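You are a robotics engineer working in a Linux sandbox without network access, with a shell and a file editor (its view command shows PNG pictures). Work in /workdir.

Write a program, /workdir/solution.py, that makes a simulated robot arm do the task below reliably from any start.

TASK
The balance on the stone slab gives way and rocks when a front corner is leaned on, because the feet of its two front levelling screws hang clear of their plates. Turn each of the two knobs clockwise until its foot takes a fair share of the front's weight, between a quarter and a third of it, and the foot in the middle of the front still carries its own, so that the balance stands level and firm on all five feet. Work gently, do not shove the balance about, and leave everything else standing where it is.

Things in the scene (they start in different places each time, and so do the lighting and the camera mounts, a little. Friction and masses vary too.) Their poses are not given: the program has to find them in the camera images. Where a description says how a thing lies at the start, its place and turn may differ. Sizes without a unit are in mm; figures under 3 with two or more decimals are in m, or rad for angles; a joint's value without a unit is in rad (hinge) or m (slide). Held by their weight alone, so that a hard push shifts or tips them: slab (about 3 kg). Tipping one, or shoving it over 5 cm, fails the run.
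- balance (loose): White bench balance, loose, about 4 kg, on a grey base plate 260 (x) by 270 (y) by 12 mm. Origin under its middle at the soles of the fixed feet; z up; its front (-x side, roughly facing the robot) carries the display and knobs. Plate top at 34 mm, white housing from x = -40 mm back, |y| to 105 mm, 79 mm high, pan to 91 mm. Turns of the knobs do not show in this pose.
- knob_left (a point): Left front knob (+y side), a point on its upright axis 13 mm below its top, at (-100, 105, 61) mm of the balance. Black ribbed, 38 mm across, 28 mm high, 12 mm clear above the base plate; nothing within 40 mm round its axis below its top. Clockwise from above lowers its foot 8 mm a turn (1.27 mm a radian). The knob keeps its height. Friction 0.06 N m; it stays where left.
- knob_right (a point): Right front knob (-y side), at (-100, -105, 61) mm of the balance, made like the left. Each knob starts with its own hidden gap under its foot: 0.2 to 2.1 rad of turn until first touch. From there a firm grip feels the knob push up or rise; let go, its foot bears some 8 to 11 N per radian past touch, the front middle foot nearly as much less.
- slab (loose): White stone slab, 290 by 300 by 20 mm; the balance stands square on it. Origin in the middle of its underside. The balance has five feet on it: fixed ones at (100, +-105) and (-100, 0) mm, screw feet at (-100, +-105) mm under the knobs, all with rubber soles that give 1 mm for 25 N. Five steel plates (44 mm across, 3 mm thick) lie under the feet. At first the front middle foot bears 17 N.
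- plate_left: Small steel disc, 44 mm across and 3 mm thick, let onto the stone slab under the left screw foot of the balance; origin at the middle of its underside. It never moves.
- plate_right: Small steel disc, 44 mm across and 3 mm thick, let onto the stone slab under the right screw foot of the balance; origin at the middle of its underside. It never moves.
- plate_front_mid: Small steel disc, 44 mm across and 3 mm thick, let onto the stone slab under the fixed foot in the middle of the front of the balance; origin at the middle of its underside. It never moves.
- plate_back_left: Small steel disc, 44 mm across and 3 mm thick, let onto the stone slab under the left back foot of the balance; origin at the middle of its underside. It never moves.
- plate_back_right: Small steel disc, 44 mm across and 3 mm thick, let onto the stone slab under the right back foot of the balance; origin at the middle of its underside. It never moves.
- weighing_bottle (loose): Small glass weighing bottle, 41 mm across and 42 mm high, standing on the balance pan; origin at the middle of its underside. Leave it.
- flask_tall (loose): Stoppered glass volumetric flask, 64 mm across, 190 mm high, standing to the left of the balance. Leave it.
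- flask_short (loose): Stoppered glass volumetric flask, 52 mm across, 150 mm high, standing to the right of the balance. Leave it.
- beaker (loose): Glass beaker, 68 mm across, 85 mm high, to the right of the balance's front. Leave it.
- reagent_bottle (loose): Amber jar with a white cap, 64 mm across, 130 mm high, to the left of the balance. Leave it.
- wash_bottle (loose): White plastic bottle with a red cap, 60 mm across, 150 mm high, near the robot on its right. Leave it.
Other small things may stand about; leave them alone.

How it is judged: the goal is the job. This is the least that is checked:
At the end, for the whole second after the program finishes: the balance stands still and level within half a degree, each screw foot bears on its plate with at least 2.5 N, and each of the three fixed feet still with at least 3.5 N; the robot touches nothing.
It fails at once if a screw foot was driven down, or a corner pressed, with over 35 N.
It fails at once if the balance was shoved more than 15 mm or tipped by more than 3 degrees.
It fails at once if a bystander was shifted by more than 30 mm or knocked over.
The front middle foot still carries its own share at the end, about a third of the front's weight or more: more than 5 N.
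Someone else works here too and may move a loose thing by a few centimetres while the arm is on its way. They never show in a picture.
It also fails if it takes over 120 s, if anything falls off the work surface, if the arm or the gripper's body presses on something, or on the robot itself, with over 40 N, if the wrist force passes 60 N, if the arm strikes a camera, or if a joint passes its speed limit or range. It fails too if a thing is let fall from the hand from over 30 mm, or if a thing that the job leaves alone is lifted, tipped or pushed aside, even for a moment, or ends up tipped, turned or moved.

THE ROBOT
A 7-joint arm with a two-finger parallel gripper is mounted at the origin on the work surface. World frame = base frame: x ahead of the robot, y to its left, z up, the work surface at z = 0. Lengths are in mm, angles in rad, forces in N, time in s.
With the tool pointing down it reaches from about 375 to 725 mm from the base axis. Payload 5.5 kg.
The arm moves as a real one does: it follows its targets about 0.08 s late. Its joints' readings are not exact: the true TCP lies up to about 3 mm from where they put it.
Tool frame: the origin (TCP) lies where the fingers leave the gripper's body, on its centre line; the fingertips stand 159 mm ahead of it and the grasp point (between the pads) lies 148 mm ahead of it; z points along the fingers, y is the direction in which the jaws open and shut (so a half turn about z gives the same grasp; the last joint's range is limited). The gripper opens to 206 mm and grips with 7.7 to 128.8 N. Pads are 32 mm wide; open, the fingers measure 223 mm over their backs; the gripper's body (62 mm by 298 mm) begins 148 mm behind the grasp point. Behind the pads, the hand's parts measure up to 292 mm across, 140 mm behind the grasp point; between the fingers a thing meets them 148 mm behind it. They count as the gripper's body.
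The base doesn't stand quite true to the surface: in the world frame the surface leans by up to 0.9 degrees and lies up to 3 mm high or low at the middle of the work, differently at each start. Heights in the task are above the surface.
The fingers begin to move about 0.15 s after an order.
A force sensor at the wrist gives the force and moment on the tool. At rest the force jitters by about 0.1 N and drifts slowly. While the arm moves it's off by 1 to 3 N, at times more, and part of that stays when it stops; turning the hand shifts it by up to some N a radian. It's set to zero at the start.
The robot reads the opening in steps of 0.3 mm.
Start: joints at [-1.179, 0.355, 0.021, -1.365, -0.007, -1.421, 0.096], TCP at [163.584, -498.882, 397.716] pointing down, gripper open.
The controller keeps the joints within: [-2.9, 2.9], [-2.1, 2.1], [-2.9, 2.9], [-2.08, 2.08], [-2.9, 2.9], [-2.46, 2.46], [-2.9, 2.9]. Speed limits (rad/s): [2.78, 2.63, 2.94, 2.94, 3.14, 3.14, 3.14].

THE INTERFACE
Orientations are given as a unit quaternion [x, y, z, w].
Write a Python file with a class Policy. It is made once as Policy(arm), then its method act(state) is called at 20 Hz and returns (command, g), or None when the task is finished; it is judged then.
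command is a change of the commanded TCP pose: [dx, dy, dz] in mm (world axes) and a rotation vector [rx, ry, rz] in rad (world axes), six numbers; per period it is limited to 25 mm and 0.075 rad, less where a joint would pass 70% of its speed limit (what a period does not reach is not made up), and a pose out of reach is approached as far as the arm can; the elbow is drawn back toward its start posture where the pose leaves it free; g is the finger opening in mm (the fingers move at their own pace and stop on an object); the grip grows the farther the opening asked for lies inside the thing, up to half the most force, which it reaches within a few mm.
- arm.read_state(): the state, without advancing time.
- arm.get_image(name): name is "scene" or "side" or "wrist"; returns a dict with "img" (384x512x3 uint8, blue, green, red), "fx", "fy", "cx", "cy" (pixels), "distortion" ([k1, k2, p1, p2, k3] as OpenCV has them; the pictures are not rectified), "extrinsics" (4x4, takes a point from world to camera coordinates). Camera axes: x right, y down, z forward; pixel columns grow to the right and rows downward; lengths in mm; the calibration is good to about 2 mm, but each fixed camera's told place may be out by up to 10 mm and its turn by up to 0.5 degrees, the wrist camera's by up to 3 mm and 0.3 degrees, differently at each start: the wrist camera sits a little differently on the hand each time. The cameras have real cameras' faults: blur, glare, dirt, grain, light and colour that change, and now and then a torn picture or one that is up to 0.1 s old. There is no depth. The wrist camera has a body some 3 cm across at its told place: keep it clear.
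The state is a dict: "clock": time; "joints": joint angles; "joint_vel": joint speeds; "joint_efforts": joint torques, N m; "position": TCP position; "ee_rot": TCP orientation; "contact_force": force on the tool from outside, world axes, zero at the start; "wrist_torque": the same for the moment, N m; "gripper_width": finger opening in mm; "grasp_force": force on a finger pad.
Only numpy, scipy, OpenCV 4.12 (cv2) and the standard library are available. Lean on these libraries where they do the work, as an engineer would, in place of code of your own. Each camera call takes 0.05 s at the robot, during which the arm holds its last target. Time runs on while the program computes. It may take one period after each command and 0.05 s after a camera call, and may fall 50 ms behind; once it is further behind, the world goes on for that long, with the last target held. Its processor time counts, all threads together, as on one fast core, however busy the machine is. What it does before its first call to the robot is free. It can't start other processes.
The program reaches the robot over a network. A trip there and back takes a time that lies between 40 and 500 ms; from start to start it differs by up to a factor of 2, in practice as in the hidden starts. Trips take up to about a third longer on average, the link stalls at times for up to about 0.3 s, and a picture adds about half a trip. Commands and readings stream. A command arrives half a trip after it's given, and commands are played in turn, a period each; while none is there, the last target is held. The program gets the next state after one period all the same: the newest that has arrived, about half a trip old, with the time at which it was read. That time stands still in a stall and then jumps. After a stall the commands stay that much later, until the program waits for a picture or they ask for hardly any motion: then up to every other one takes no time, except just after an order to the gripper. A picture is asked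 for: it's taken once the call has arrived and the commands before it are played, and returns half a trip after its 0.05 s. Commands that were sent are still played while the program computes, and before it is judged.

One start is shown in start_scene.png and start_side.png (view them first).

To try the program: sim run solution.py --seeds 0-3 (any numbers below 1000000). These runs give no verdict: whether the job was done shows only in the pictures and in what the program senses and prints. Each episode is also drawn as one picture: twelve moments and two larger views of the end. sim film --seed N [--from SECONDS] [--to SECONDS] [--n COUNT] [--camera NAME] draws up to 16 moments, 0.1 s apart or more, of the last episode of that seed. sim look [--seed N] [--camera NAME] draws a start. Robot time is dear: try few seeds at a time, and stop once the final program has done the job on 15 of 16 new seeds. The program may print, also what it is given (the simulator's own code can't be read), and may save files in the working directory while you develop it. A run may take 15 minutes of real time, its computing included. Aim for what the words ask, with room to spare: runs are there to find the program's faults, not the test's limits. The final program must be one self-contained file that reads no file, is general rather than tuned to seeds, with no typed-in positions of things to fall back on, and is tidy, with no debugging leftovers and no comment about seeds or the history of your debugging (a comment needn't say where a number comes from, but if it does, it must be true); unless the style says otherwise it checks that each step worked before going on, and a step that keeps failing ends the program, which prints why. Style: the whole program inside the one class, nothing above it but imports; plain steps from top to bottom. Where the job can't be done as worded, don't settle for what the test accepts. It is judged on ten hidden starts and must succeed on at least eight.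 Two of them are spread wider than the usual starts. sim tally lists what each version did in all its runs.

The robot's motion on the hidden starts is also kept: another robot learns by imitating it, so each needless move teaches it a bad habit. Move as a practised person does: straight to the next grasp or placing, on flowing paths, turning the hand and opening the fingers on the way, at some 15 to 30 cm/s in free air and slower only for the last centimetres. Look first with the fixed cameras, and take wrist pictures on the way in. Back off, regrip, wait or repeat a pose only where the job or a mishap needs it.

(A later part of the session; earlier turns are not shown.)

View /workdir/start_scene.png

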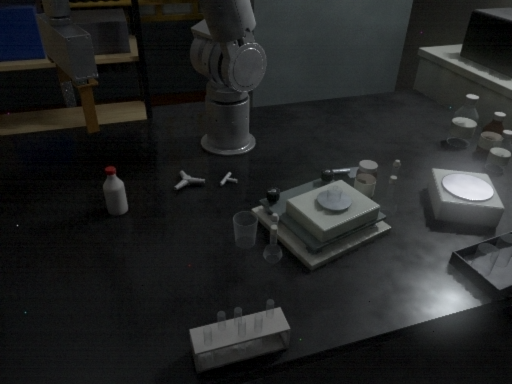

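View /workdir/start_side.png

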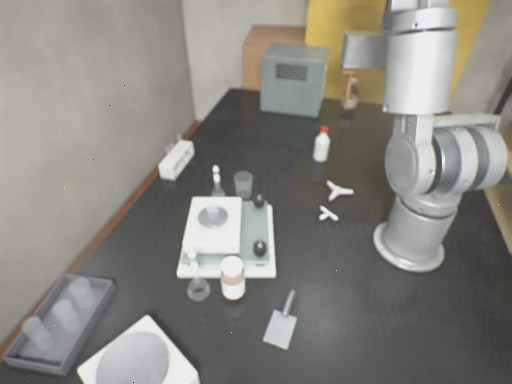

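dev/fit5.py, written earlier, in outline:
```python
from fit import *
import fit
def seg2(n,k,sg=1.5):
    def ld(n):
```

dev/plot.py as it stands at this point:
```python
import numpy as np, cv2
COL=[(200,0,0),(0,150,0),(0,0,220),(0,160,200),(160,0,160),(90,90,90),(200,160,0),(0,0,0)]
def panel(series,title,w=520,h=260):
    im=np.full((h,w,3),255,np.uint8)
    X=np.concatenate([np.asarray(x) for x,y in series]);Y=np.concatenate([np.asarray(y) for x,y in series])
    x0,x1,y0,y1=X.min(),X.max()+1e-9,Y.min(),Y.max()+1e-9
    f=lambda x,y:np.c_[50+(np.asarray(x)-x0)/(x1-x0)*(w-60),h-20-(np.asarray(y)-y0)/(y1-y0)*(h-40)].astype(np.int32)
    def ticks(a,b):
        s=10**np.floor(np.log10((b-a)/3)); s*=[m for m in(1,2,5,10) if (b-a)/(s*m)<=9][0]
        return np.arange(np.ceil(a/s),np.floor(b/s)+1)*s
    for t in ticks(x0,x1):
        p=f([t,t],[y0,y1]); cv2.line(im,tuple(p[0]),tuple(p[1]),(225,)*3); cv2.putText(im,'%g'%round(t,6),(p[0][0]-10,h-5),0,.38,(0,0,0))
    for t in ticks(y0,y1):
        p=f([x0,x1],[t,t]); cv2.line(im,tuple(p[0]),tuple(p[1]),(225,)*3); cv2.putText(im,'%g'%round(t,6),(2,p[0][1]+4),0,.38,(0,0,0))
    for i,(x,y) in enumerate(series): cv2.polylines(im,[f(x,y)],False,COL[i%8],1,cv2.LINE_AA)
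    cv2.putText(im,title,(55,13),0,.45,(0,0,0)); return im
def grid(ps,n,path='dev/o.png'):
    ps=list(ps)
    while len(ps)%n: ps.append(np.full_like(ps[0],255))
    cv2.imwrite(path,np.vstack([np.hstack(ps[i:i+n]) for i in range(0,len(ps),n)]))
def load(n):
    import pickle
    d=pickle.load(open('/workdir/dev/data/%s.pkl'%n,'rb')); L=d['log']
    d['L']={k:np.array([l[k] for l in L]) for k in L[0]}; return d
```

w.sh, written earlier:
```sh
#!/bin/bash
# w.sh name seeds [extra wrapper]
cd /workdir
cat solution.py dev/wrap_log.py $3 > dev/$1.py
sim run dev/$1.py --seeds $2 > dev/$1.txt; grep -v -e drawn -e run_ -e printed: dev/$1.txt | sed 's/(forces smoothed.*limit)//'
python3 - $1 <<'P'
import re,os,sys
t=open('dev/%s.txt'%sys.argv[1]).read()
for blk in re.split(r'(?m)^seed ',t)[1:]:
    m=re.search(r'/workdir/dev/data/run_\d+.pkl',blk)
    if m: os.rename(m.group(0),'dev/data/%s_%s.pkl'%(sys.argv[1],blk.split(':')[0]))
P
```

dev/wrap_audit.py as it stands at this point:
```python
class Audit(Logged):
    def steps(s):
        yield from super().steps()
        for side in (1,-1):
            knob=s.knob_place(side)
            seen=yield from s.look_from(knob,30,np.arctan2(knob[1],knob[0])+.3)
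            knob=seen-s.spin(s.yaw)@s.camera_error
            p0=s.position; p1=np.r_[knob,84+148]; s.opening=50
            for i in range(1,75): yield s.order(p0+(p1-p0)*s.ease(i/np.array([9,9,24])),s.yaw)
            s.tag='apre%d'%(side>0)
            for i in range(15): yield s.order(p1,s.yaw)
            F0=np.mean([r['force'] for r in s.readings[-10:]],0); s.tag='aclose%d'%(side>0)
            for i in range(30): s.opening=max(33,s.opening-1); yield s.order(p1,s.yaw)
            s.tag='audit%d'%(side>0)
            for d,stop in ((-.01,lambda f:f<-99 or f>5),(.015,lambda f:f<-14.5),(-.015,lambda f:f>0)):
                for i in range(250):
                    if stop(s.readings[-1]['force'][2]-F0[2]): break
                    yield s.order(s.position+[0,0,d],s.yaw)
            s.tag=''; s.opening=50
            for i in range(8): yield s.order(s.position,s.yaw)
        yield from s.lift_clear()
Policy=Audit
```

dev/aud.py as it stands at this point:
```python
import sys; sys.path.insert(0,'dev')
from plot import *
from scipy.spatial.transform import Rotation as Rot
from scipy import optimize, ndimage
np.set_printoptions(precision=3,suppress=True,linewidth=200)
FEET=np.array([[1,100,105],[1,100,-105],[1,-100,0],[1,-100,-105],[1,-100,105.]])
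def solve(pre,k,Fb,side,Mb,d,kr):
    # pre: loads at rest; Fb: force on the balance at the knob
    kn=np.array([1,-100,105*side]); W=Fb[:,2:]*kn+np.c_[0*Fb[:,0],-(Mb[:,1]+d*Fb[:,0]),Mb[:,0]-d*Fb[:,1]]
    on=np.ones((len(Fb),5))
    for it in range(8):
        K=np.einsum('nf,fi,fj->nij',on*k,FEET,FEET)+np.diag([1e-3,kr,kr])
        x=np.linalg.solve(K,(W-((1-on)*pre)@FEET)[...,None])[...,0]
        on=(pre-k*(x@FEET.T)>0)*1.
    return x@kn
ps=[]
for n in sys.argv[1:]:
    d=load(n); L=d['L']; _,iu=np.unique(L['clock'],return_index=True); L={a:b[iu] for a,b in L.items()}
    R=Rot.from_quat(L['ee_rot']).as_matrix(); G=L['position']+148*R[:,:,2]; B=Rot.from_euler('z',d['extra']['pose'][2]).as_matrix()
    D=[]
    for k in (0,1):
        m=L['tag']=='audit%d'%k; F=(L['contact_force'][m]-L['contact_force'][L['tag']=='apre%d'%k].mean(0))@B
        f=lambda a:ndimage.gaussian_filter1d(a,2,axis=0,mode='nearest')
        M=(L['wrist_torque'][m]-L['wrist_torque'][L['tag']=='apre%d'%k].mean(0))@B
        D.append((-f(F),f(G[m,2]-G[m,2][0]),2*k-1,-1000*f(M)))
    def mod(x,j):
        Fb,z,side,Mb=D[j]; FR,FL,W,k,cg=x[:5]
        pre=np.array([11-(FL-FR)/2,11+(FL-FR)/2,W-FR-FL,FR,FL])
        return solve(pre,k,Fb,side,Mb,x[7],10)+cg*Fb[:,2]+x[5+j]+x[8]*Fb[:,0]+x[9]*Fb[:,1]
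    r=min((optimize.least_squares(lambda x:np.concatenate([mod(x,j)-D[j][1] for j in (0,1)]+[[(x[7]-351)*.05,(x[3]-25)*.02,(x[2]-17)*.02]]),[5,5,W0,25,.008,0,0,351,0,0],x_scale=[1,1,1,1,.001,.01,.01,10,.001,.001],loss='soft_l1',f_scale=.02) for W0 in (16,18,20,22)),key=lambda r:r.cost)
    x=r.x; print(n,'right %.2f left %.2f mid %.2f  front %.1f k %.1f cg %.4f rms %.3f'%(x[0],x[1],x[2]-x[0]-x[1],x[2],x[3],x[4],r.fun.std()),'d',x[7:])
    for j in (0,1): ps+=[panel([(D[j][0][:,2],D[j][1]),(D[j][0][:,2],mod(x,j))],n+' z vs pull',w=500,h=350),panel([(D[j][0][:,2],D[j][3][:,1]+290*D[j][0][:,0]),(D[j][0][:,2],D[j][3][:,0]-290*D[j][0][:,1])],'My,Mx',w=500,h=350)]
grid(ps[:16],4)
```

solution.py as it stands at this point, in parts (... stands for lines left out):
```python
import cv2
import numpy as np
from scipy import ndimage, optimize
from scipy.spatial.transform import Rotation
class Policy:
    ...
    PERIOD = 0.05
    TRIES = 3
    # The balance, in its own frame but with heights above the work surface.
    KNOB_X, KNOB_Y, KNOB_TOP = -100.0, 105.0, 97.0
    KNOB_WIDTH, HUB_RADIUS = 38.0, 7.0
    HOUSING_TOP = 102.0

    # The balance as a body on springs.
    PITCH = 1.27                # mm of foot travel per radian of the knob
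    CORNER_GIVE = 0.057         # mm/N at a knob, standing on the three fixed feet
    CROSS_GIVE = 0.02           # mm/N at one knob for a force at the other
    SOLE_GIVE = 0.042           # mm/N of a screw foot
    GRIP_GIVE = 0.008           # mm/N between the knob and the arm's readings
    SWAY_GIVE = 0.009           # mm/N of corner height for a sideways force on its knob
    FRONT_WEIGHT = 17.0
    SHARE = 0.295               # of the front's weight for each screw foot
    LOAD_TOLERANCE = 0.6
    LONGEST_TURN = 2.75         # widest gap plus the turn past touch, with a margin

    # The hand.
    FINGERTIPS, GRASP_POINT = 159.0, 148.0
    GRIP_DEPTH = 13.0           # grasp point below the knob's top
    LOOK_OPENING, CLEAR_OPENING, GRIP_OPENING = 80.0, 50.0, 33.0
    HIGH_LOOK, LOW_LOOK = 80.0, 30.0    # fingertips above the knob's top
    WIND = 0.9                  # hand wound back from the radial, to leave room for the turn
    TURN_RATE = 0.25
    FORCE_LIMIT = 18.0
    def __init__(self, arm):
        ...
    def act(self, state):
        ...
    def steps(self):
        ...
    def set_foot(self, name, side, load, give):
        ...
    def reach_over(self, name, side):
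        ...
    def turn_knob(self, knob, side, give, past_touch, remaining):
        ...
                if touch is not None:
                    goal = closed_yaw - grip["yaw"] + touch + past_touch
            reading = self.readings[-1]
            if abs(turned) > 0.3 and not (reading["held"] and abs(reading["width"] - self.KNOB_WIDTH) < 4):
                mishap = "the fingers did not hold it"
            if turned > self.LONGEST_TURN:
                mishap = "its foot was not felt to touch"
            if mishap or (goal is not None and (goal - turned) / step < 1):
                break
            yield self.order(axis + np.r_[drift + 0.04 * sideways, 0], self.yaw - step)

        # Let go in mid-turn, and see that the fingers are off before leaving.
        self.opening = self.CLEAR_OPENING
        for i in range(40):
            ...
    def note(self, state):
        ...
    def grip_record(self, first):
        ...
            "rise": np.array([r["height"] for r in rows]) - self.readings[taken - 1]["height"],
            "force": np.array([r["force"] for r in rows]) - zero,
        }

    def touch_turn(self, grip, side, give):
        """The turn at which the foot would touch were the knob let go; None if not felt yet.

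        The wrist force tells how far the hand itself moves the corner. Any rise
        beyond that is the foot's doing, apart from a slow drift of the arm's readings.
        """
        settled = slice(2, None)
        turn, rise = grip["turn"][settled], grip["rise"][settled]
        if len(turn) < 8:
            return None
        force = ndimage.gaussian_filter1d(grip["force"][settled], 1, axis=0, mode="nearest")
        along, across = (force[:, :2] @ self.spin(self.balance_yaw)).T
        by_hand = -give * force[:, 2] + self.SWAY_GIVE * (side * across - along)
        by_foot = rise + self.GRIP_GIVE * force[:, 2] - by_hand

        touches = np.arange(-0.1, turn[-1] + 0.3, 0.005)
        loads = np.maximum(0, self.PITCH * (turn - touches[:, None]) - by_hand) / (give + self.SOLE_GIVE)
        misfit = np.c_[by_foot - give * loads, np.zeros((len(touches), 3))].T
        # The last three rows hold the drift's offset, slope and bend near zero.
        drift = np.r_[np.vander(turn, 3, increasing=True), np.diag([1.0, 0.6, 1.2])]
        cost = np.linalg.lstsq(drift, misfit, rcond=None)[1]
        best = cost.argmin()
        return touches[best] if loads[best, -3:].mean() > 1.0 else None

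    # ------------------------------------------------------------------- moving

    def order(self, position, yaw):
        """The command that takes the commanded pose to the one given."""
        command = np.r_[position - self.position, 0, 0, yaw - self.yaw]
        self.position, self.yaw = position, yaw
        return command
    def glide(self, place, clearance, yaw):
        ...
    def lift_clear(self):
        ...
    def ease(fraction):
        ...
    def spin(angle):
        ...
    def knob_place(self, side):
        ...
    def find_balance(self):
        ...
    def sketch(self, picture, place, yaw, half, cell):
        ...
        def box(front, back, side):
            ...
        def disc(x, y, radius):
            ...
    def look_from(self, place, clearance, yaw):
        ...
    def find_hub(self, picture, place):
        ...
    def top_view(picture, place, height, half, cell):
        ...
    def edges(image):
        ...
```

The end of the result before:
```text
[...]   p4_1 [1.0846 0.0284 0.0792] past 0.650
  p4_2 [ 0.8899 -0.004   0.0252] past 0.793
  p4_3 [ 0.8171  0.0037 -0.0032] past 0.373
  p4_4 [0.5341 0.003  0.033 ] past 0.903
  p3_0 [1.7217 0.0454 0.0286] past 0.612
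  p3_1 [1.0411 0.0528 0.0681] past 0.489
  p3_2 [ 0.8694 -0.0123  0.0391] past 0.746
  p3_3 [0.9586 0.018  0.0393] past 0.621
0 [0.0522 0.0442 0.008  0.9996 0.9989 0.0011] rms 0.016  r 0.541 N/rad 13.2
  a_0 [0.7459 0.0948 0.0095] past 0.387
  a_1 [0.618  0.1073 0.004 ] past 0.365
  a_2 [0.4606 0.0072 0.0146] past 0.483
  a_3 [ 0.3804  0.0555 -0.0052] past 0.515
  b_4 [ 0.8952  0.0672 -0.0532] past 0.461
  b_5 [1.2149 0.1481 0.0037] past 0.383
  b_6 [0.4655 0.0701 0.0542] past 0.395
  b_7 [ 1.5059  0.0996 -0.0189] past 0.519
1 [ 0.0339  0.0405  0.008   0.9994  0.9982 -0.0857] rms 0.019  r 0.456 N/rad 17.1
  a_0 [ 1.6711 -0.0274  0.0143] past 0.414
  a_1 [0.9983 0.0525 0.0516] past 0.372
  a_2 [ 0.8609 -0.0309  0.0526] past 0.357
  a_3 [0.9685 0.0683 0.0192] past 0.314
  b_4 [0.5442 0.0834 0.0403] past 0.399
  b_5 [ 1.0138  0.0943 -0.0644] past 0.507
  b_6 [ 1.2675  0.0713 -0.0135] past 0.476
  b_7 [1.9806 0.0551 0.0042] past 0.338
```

```bash
cd /workdir; cat > dev/fit6.py <<'E'
from fit5 import *
def resid(x,y,D,km=1,lever=.29):
    cb,cs,cg=x; th0,z0,sl,s2=y; F,M,s=D['F'],D['M'],D['side']
    mx=M[:,0]-lever*F[:,1]; my=M[:,1]+lever*F[:,0]
    hf=-cb*F[:,2]+(-.0122*F[:,0]+.0116*s*F[:,1])+km*(-s*mx/.21-my/.2)/25
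    h=D['z']+cg*F[:,2]
    ft=np.maximum(0,1.27*(D['th']-th0)-h)/cs
    return (h-hf-cb*ft-z0-sl*D['th']-s2*D['th']**2)/cb*.06
def one(x,D,km):
    return min((optimize.least_squares(lambda y:np.r_[resid(x,y,D,km),y[1:]*[.3,.3,.6]],[t,0,0,0]) for t in np.arange(0,D['th'][-1],.2)),key=lambda r:r.cost)
if __name__=='__main__':
  X=[]
  N=['p4_1','p4_2','p4_3','p4_4','p3_0','p3_1','p3_2','p3_3']
  for k in (0,1):
    SS=[seg2(n,k,1) for n in N]; x0=np.array([.06,.048,.007]); Y=[one(x0,D,1).x for D in SS]
    r=optimize.least_squares(lambda v:np.concatenate([np.r_[resid(v[:3],v[3+4*i:7+4*i],D),v[4+4*i:7+4*i]*[.3,.3,.6]] for i,D in enumerate(SS)]),np.r_[x0,np.ravel(Y)],x_scale='jac')
    x=r.x[:3]; X.append(x); print(k,x,'rms %.3f  r %.3f N/rad %.1f'%(r.fun.std(),x[0]/(x[0]+x[1]),1.27/(x[0]+x[1])), r.x[3::4])
  X=[[.063,.047,.007],[.059,.047,.007]]
  for km in (1,0):
   for n in ['a_0','a_1','a_2','a_3','b_4','b_5','b_6','b_7']:
    p=[];t=[]
    for k in (0,1):
        D=seg2(n,k,1); r=one(X[k],D,km); p.append(D['th'][-1]+.02-r.x[0]); t.append(np.r_[r.x[0],r.fun.std()])
    L=p[1]*1.27/(X[1][0]+X[1][1]); R=p[0]*1.27/(X[0][0]+X[0][1])-.19*L
    print(km,n,*t,np.array(p),'R %.2f L %.2f'%(R,L))
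E
python3 dev/fit6.py
```

```text
0 [ 0.0767  0.0749 -0.0046] rms 0.019  r 0.506 N/rad 8.4 [0.5558 0.4279 0.3778 0.938  0.619  0.5501 0.4271 0.3656]
1 [ 4.6283e+04  1.7661e+10 -4.6283e+04] rms 0.000  r 0.000 N/rad 0.0 [ 56015.4515  97264.3399 208573.6966  62410.795   64552.1533  91154.7411  67101.8092  59256.7317]
1 a_0 [0.658  0.0231] [1.6963 0.0254] [0.4751 0.3884] R 4.60 L 4.65
1 a_1 [0.5208 0.023 ] [0.928  0.0218] [0.4625 0.4425] R 4.33 L 5.30
1 a_2 [0.449  0.0136] [0.8519 0.0279] [0.4943 0.3664] R 4.87 L 4.39
1 a_3 [0.3313 0.0191] [0.9061 0.0289] [0.5641 0.3769] R 5.65 L 4.52
1 b_4 [0.8972 0.026 ] [0.4808 0.0178] [0.4588 0.4628] R 4.24 L 5.54
1 b_5 [1.1078 0.0206] [1.1216 0.032 ] [0.49   0.3991] R 4.75 L 4.78
1 b_6 [0.3786 0.0189] [1.2357 0.0257] [0.4815 0.5078] R 4.40 L 6.08
1 b_7 [1.4496 0.0248] [1.9473 0.0256] [0.575  0.3711] R 5.79 L 4.45
0 a_0 [0.6676 0.0151] [1.7181 0.0165] [0.4655 0.3667] R 4.54 L 4.39
0 a_1 [0.5243 0.016 ] [0.9325 0.0137] [0.459  0.4379] R 4.30 L 5.25
0 a_2 [0.4485 0.0135] [0.8432 0.0127] [0.4948 0.3752] R 4.86 L 4.50
0 a_3 [0.3374 0.0147] [0.8958 0.0167] [0.558  0.3872] R 5.56 L 4.64
0 b_4 [0.9058 0.0166] [0.4627 0.0119] [0.4502 0.4809] R 4.10 L 5.76
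0 b_5 [1.1011 0.0145] [1.1012 0.0212] [0.4967 0.4195] R 4.78 L 5.03
0 b_6 [0.3794 0.0142] [1.2469 0.0191] [0.4807 0.4966] R 4.42 L 5.95
0 b_7 [1.4661 0.0174] [1.9349 0.0165] [0.5585 0.3835] R 5.58 L 4.60
```

```bash
cd /workdir; python3 - <<'E'
s=open('solution.py').read()
a=s.index('        The wrist force tells how far'); b=s.index("    # ------------------------------------------------------------------- moving")
s=s[:a]+'''        The wrist force tells how far the hand itself lifts the corner. Any rise
        beyond that is the foot's doing, apart from a slow drift: the pads also
        tilt the balance a little, and the force sensor wanders.
        """
        settled = slice(2, None)
        turn = grip["turn"][settled]
        if len(turn) < 8:
            return None
        force = grip["force"][settled]
        along, across = (force[:, :2] @ self.spin(self.balance_yaw)).T
        rise = grip["rise"][settled] + self.GRIP_GIVE * force[:, 2]
        by_hand = -give * force[:, 2] + self.SWAY_GIVE * (side * across - along)

        touches = np.arange(-0.1, turn[-1] + 0.3, 0.005)
        loads = np.maximum(0, self.PITCH * (turn - touches[:, None]) - rise) / self.SOLE_GIVE
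        misfit = np.c_[rise - by_hand - give * loads, np.zeros((len(touches), 3))].T
        # The last three rows hold the drift's offset, slope and bend near zero.
        drift = np.r_[np.vander(turn, 3, increasing=True), np.diag([0.6, 0.4, 0.8])]
        best = np.linalg.lstsq(drift, misfit, rcond=None)[1].argmin()
        return touches[best] if loads[best, -3:].mean() > 1.0 else None

'''+s[b:]
s=s.replace("CORNER_GIVE = 0.057","CORNER_GIVE = 0.063").replace("CROSS_GIVE = 0.02 ","CROSS_GIVE = 0.021").replace("SOLE_GIVE = 0.042","SOLE_GIVE = 0.046").replace("GRIP_GIVE = 0.008","GRIP_GIVE = 0.007").replace("SWAY_GIVE = 0.009","SWAY_GIVE = 0.012").replace("SHARE = 0.295","SHARE = 0.29 ")
s=s.replace("(goal - turned) / step < 1)","(goal - turned) / step < 1.5)")
open('solution.py','w').write(s)
s=open('dev/wrap_audit.py').read()
s=s.replace("for d,stop in ((-.01,lambda f:f<-99 or f>5),(.015,lambda f:f<-14.5),(-.015,lambda f:f>0)):","h0=s.readings[-1]['height']\n            for d,stop in ((.02,lambda f:f<-25 or s.readings[-1]['height']>h0+2.6),(-.04,lambda f:f>-3)):").replace("range(250)","range(260)")
s=s.replace("for side in (1,-1):","for side in (-1,1):")
open('dev/wrap_audit.py','w').write(s)
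s=open('dev/aud.py').read()
s=s.replace("f(G[m,2]-G[m,2][0])","f(G[m,2]-G[(L['tag']=='aclose%d'%k)&(L['grasp_force']<30),2][-1])").replace("'d',x[7:]","'z0',x[5:7],'d',x[7:]")
open('dev/aud.py','w').write(s)
E
python3 dev/aud.py b_4 b_5 b_6 b_7; dev/w.sh c 8-11 dev/wrap_audit.py; python3 dev/aud.py c_8 c_9 c_10 c_11
```

View /workdir/dev/o.png

```text
b_4 right 4.01 left 7.00 mid 8.18  front 19.2 k 21.9 cg 0.0074 rms 0.017 z0 [0.044 0.008] d [343.839  -0.002  -0.   ]
b_5 right 4.84 left 6.38 mid 10.03  front 21.2 k 17.6 cg 0.0017 rms 0.015 z0 [0.169 0.076] d [350.91   -0.006   0.007]
b_6 right 4.30 left 6.48 mid 8.76  front 19.5 k 22.6 cg 0.0072 rms 0.009 z0 [0.015 0.003] d [350.743  -0.     -0.003]
b_7 right 5.65 left 5.77 mid 8.87  front 20.3 k 22.1 cg 0.0067 rms 0.005 z0 [ 0.018 -0.011] d [350.937  -0.001   0.002]
seed 8: ran (84.58 s, 0.19 s of it while the program computed)
  peaks : {'wrist_N': 23.13, 'joint_speed': 0.55}
      knob [460.4 -19. ] shift [ 0. 12.] e [0.5 0.2] turned 1.825 rem (np.float64(-0.002023239867890547), None) Fmax [6.1 5.8 6.9]
    The right foot bears about 5.9 N (aim 5.9 N).
      knob [418.5 186.2] shift [ 2. 12.] e [0.5 0.2] turned 2.152 rem (np.float64(-0.00622740355468121), None) Fmax [6.  5.6 6.3]
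    The left foot bears about 5.0 N (aim 4.9 N).
    Both screw feet are set.
seed 9: ran (73.55 s, 0.21 s of it while the program computed)
  peaks : {'wrist_N': 22.27, 'joint_speed': 0.6}
      knob [ 446.5 -217.1] shift [-9. -8.] e [ 2.  -1.3] turned 1.011 rem (np.float64(-0.007719889119554013), None) Fmax [5.7 5.1 5.9]
    The right foot bears about 6.0 N (aim 5.9 N).
      knob [452.2  -7.6] shift [-4. -9.] e [ 2.  -1.3] turned 1.551 rem (np.float64(-0.014540041888377653), None) Fmax [5.5 5.5 5.9]
    The left foot bears about 5.1 N (aim 4.9 N).
    Both screw feet are set.
seed 10: ran (68.88 s, 0.18 s of it while the program computed)
  peaks : {'wrist_N': 22.75, 'joint_speed': 0.48}
      knob [ 473.2 -213.5] shift [ -2. -11.] e [-0.   2.1] turned 1.351 rem (np.float64(-0.012497035866953388), None) Fmax [5.6 5.5 3.8]
    The right foot bears about 6.0 N (aim 5.9 N).
      knob [558.1 -21.6] shift [  2. -13.] e [-0.   2.1] turned 0.938 rem (np.float64(-0.007085958080574883), None) Fmax [5.8 3.5 2.9]
    The left foot bears about 5.0 N (aim 4.9 N).
    Both screw feet are set.
seed 11: ran (77.22 s, 0.2 s of it while the program computed)
  peaks : {'wrist_N': 23.42, 'joint_speed': 0.54}
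      knob [459.5  -4.9] shift [-19.  11.] e [ 0.7 -2.1] turned 0.838 rem (np.float64(0.0004173201802971649), None) Fmax [5.4 3.6 4.6]
    The right foot bears about 5.9 N (aim 5.9 N).
      knob [462.1 204.9] shift [-11.  11.] e [ 0.7 -2.1] turned 2.190 rem (np.float64(-0.0036166980231175927), None) Fmax [5.9 6.1 6.2]
    The left foot bears about 5.0 N (aim 4.9 N).
    Both screw feet are set.
4 run
c_8 right 11.33 left 11.47 mid 4.75  front 27.6 k 2.0 cg -0.2312 rms 0.378 z0 [-0.07  -0.067] d [301.479   0.016   0.002]
c_9 right 7.65 left 4.94 mid 9.38  front 22.0 k 8.9 cg -0.0352 rms 0.255 z0 [0.093 0.204] d [256.471   0.013   0.017]
c_10 right 11.71 left 9.92 mid 6.07  front 27.7 k 1.6 cg -0.2775 rms 0.280 z0 [0.336 0.276] d [302.754   0.016   0.097]
c_11 right 12.76 left 13.29 mid 8.23  front 34.3 k 5.4 cg -0.0628 rms 0.438 z0 [ 0.038 -0.097] d [142.721   0.057   0.071]
```

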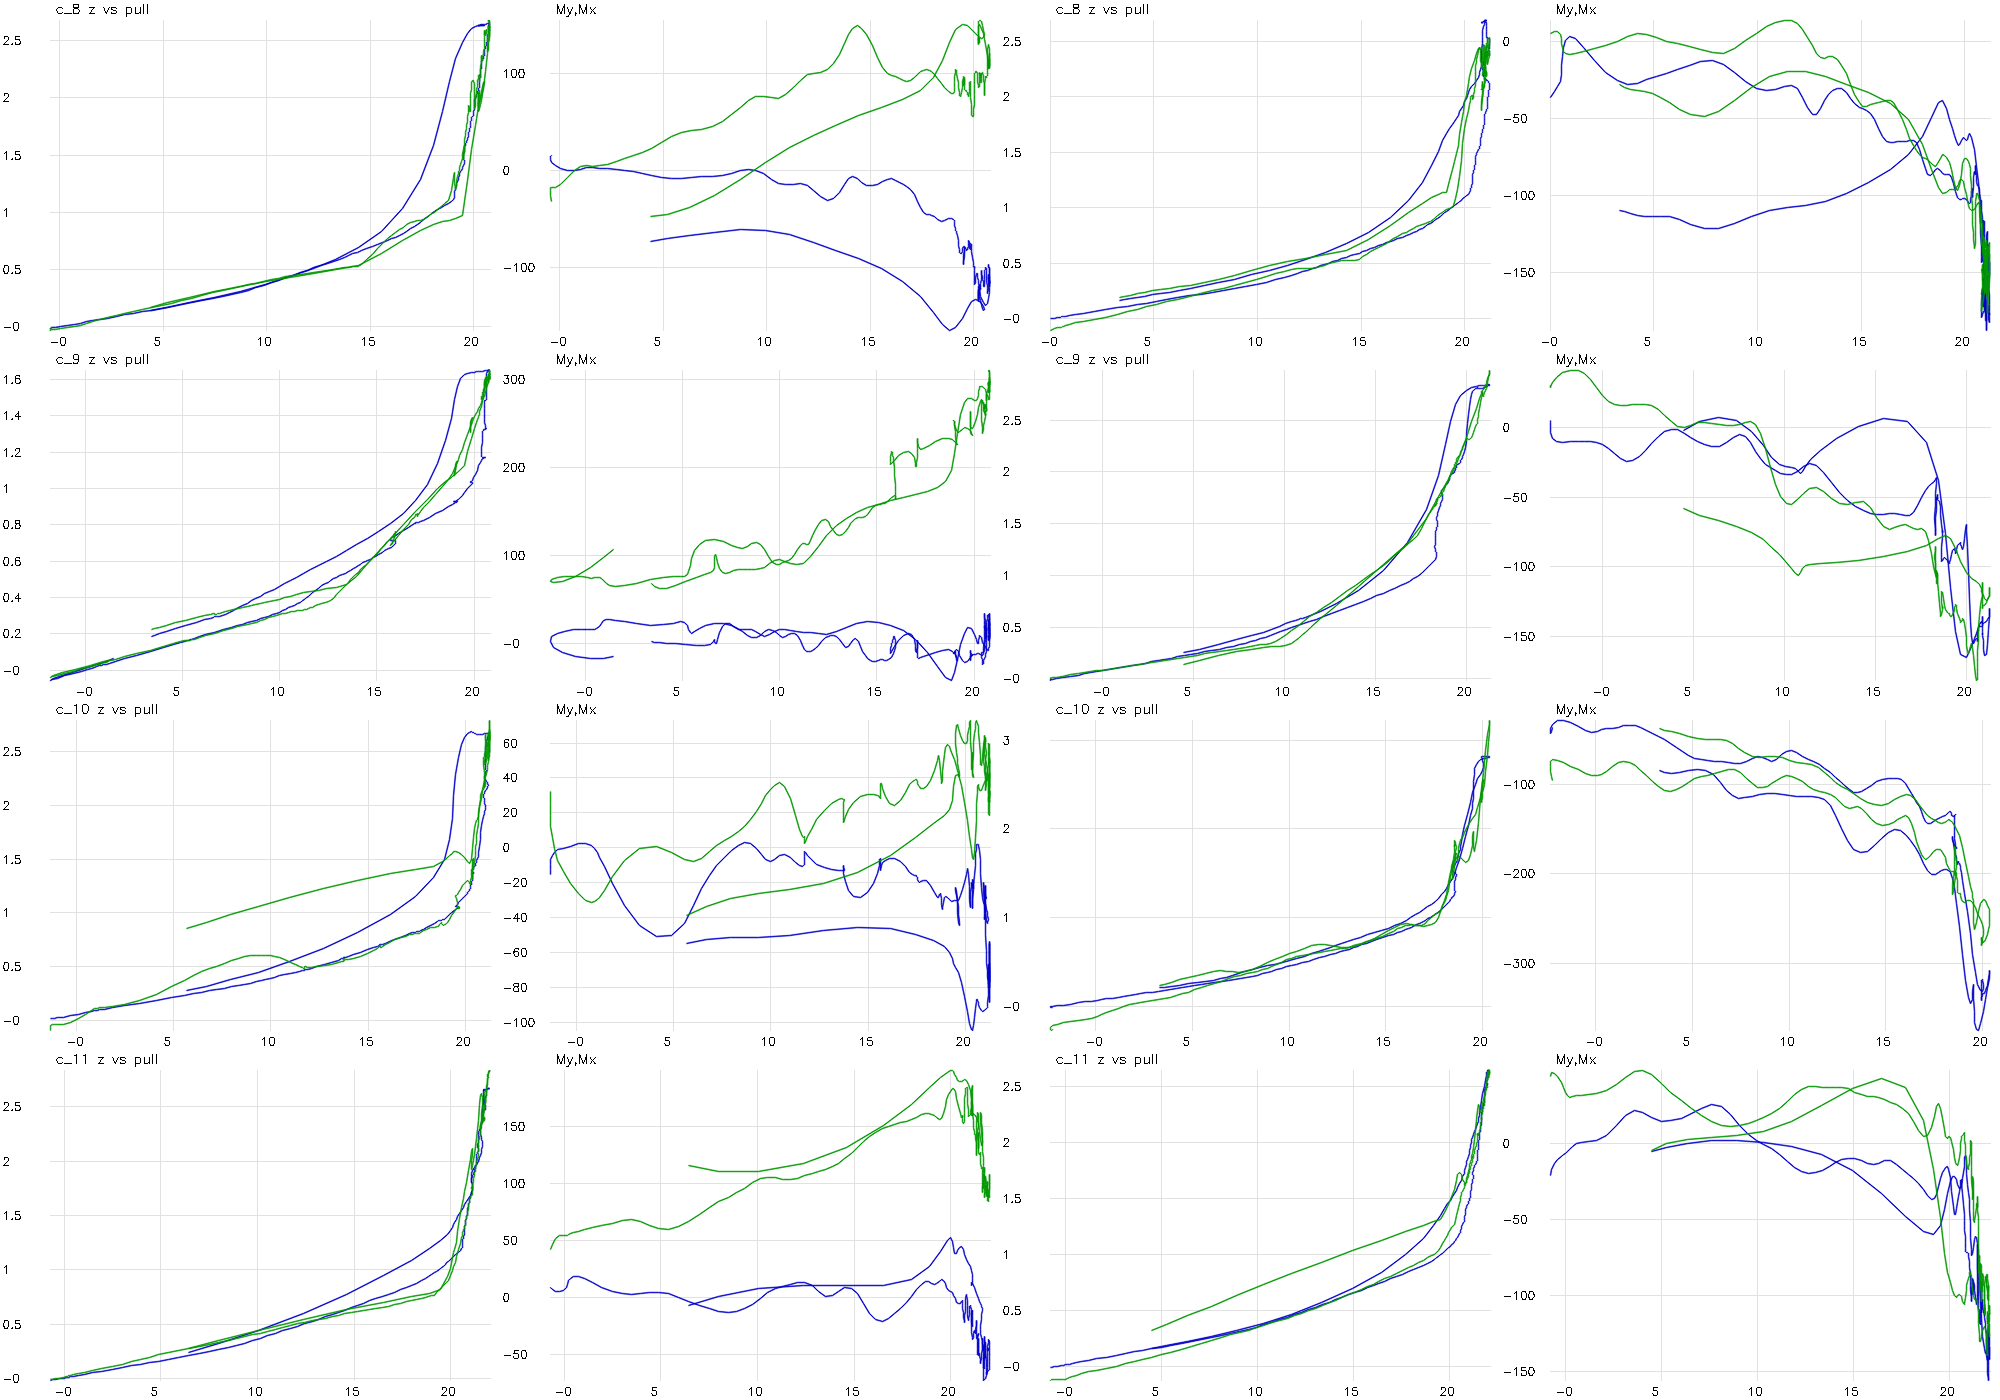

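```bash
cd /workdir; python3 - <<'E'
s=open('dev/aud.py').read()
a=s.index("    def mod(x,j):")
s=s[:a]+'''    Wp=[]
    for j,(Fb,z,side,Mb) in enumerate(D):
        up=np.arange(len(z))<=z.argmax(); m=up&(z>1.3)&(z<2.4)
        if m.any(): Wp.append((Fb[:,2]+(Mb[:,1]+351*Fb[:,0])/200)[m].mean())
        Dfull=(Fb,z,Mb); m=up&(np.maximum.accumulate(z)<.72); D[j]=(Fb[m],z[m],side,Mb[m])
        if len(sys.argv)<6: ps.append(panel([((Fb[:,2]+(Mb[:,1]+351*Fb[:,0])/200)[up],z[up])],n+' z vs front lift',w=500,h=350))
    def mod(x,j):
        Fb,z,side,Mb=D[j]; FR,FL,k,cg=x[:4]
        pre=np.array([11-(FL-FR)/2,11+(FL-FR)/2,30,FR,FL])
        return solve(pre,k,Fb,side,Mb,351,10)+cg*Fb[:,2]+x[4+j]
    r=optimize.least_squares(lambda x:np.concatenate([mod(x,j)-D[j][1] for j in (0,1)]+[[(x[2]-23)*.02,(x[3]-.007)*20]]),[5,5,23,.007,0,0],x_scale=[1,1,1,.001,.01,.01])
    x=r.x; print(n,'right %.2f left %.2f  k %.1f cg %.4f rms %.3f'%(*x[:4],r.fun.std()),'z0',x[4:],'front',np.array(Wp))
    for j in (0,1): ps+=[panel([(D[j][0][:,2],D[j][1]),(D[j][0][:,2],mod(x,j))],n+' z vs pull',w=500,h=350)]
grid(ps[:16],4)
'''
open('dev/aud.py','w').write(s)
E
python3 dev/aud.py b_4 b_5 b_6 b_7;python3 dev/aud.py c_8 c_9 c_10 c_11
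```

View /workdir/dev/o.png

```text
b_4 right 4.08 left 6.58  k 22.8 cg 0.0078 rms 0.003 z0 [0.035 0.002] front [18.373]
b_5 right 4.51 left 5.21  k 23.0 cg 0.0079 rms 0.004 z0 [0.112 0.028] front []
b_6 right 4.36 left 6.61  k 22.6 cg 0.0073 rms 0.004 z0 [0.02  0.015] front []
b_7 right 5.65 left 5.70  k 22.6 cg 0.0072 rms 0.003 z0 [ 0.013 -0.001] front []
c_8 right 5.26 left 5.40  k 22.0 cg 0.0073 rms 0.005 z0 [-0.016  0.006] front [18.098 18.239]
c_9 right 4.60 left 4.94  k 23.4 cg 0.0074 rms 0.005 z0 [0.052 0.042] front [18.941 18.851]
c_10 right 4.72 left 5.25  k 23.2 cg 0.0076 rms 0.004 z0 [0.069 0.042] front [18.882 18.889]
c_11 right 4.71 left 5.33  k 23.3 cg 0.0076 rms 0.005 z0 [0.018 0.006] front [19.341 19.378]
```

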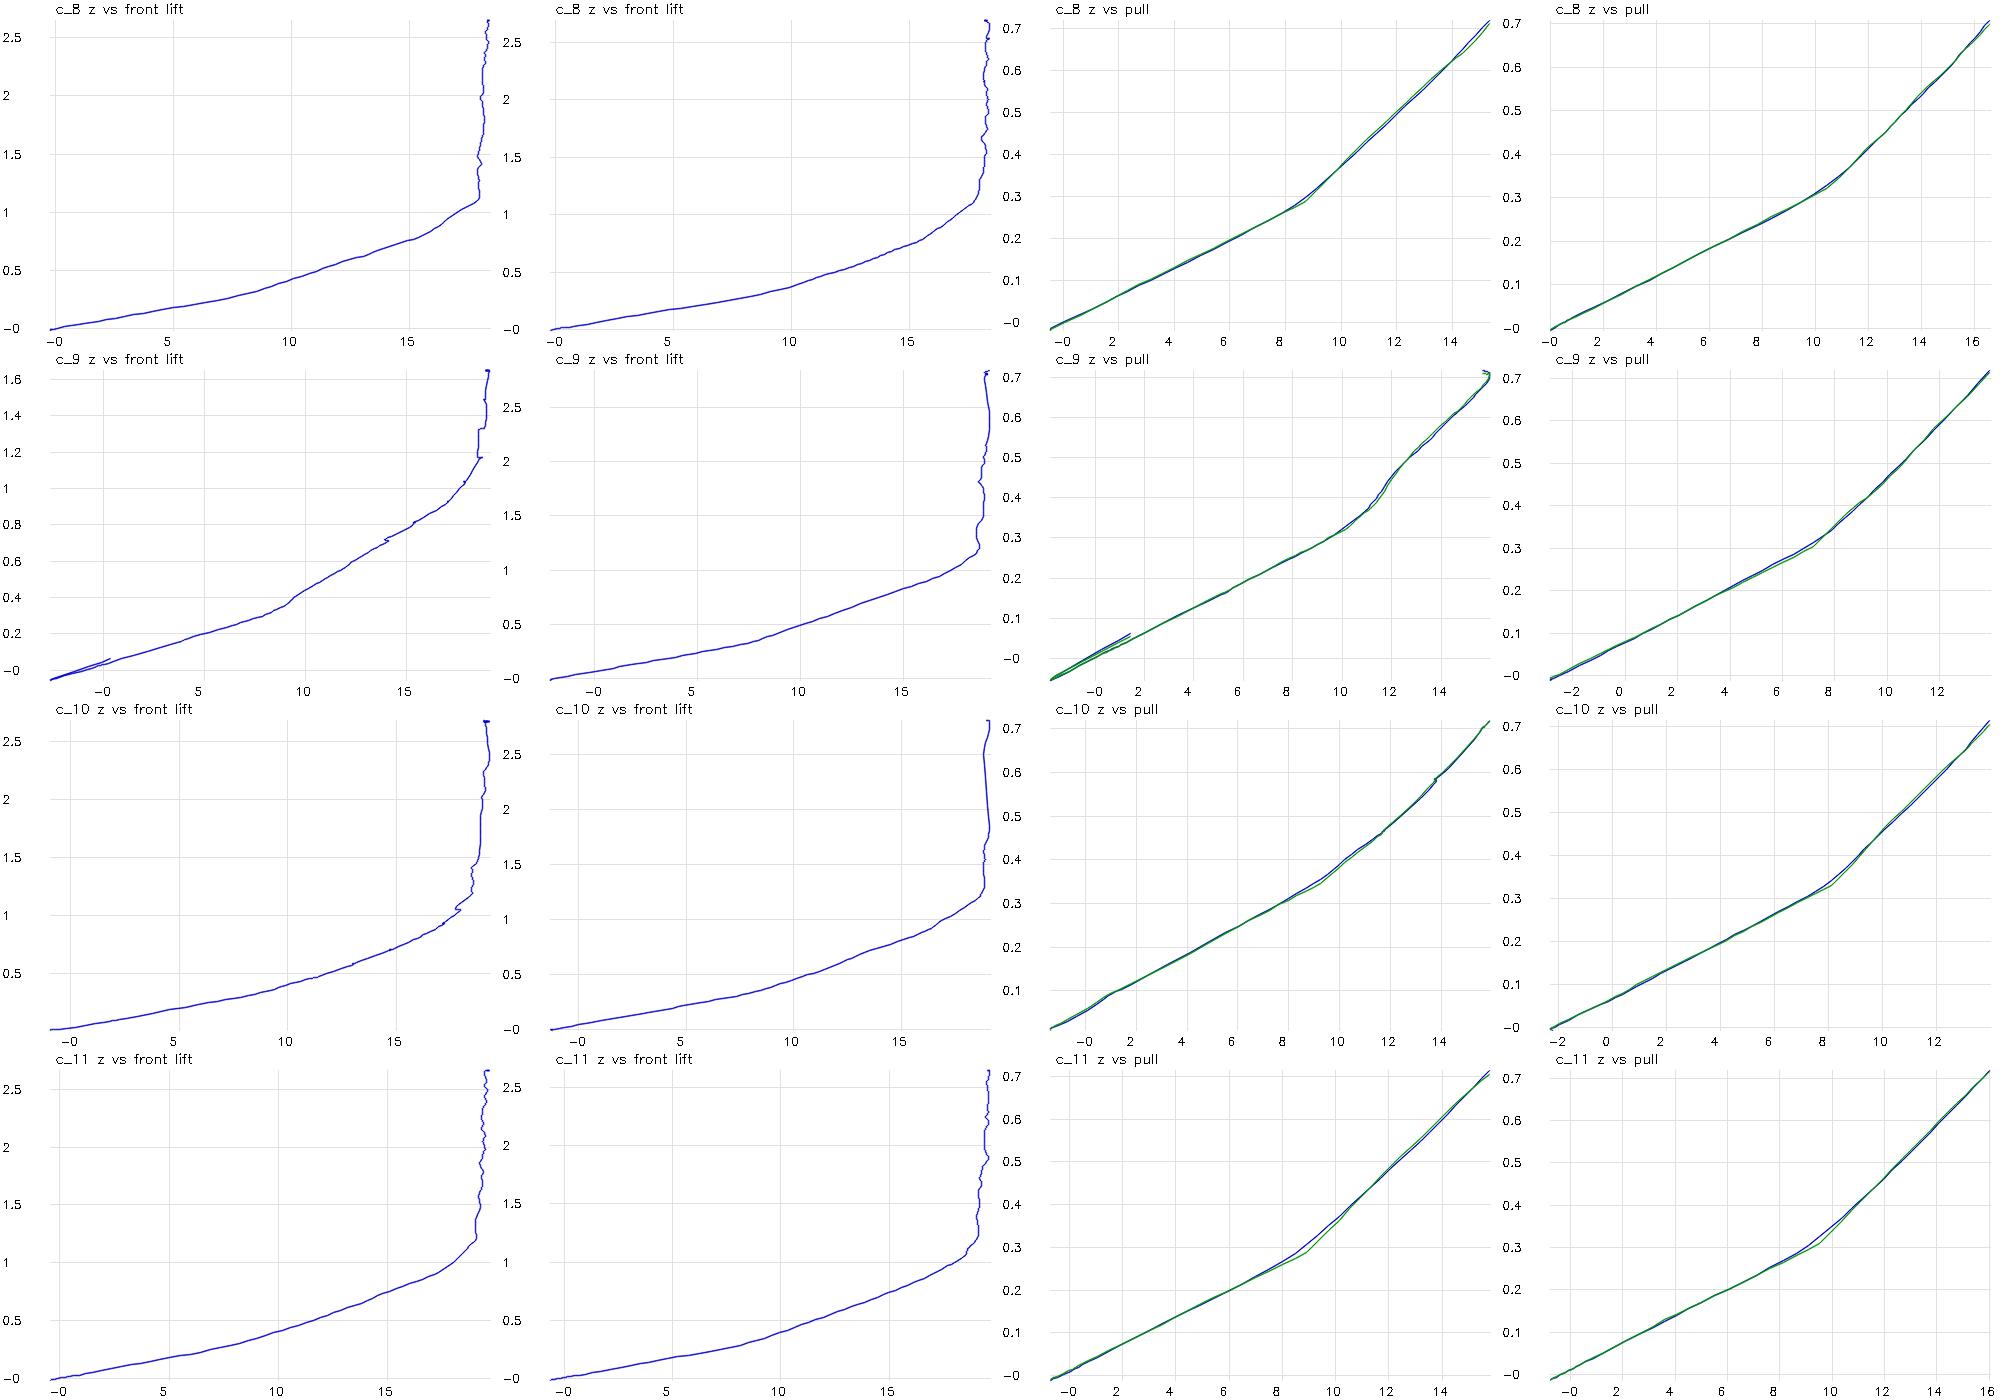

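```bash
cd /workdir; python3 - <<'E'
import sys; sys.path[:0]=['.','dev']
from plot import *
ims=[]
for s in range(6):
    P=load('p1_%d'%s)['pics']; a=[p['img'] for p in P if p['name']=='scene']
    g=[cv2.equalizeHist(cv2.GaussianBlur(cv2.cvtColor(x,6),(0,0),.7)) for x in a]
    ims.append(cv2.resize(np.dstack([g[0],g[0],g[1]]),None,fx=1.3,fy=1.3))
grid(ims,3)
E
ls -t pics | head -12
```

View /workdir/dev/o.png

```text
film_46_11.png
film_46_10.png
film_46_9.png
film_46_8.png
film_42_7.png
film_42_6.png
film_42_5.png
film_42_4.png
film_38_3.png
film_38_2.png
film_38_1.png
film_38_0.png
```

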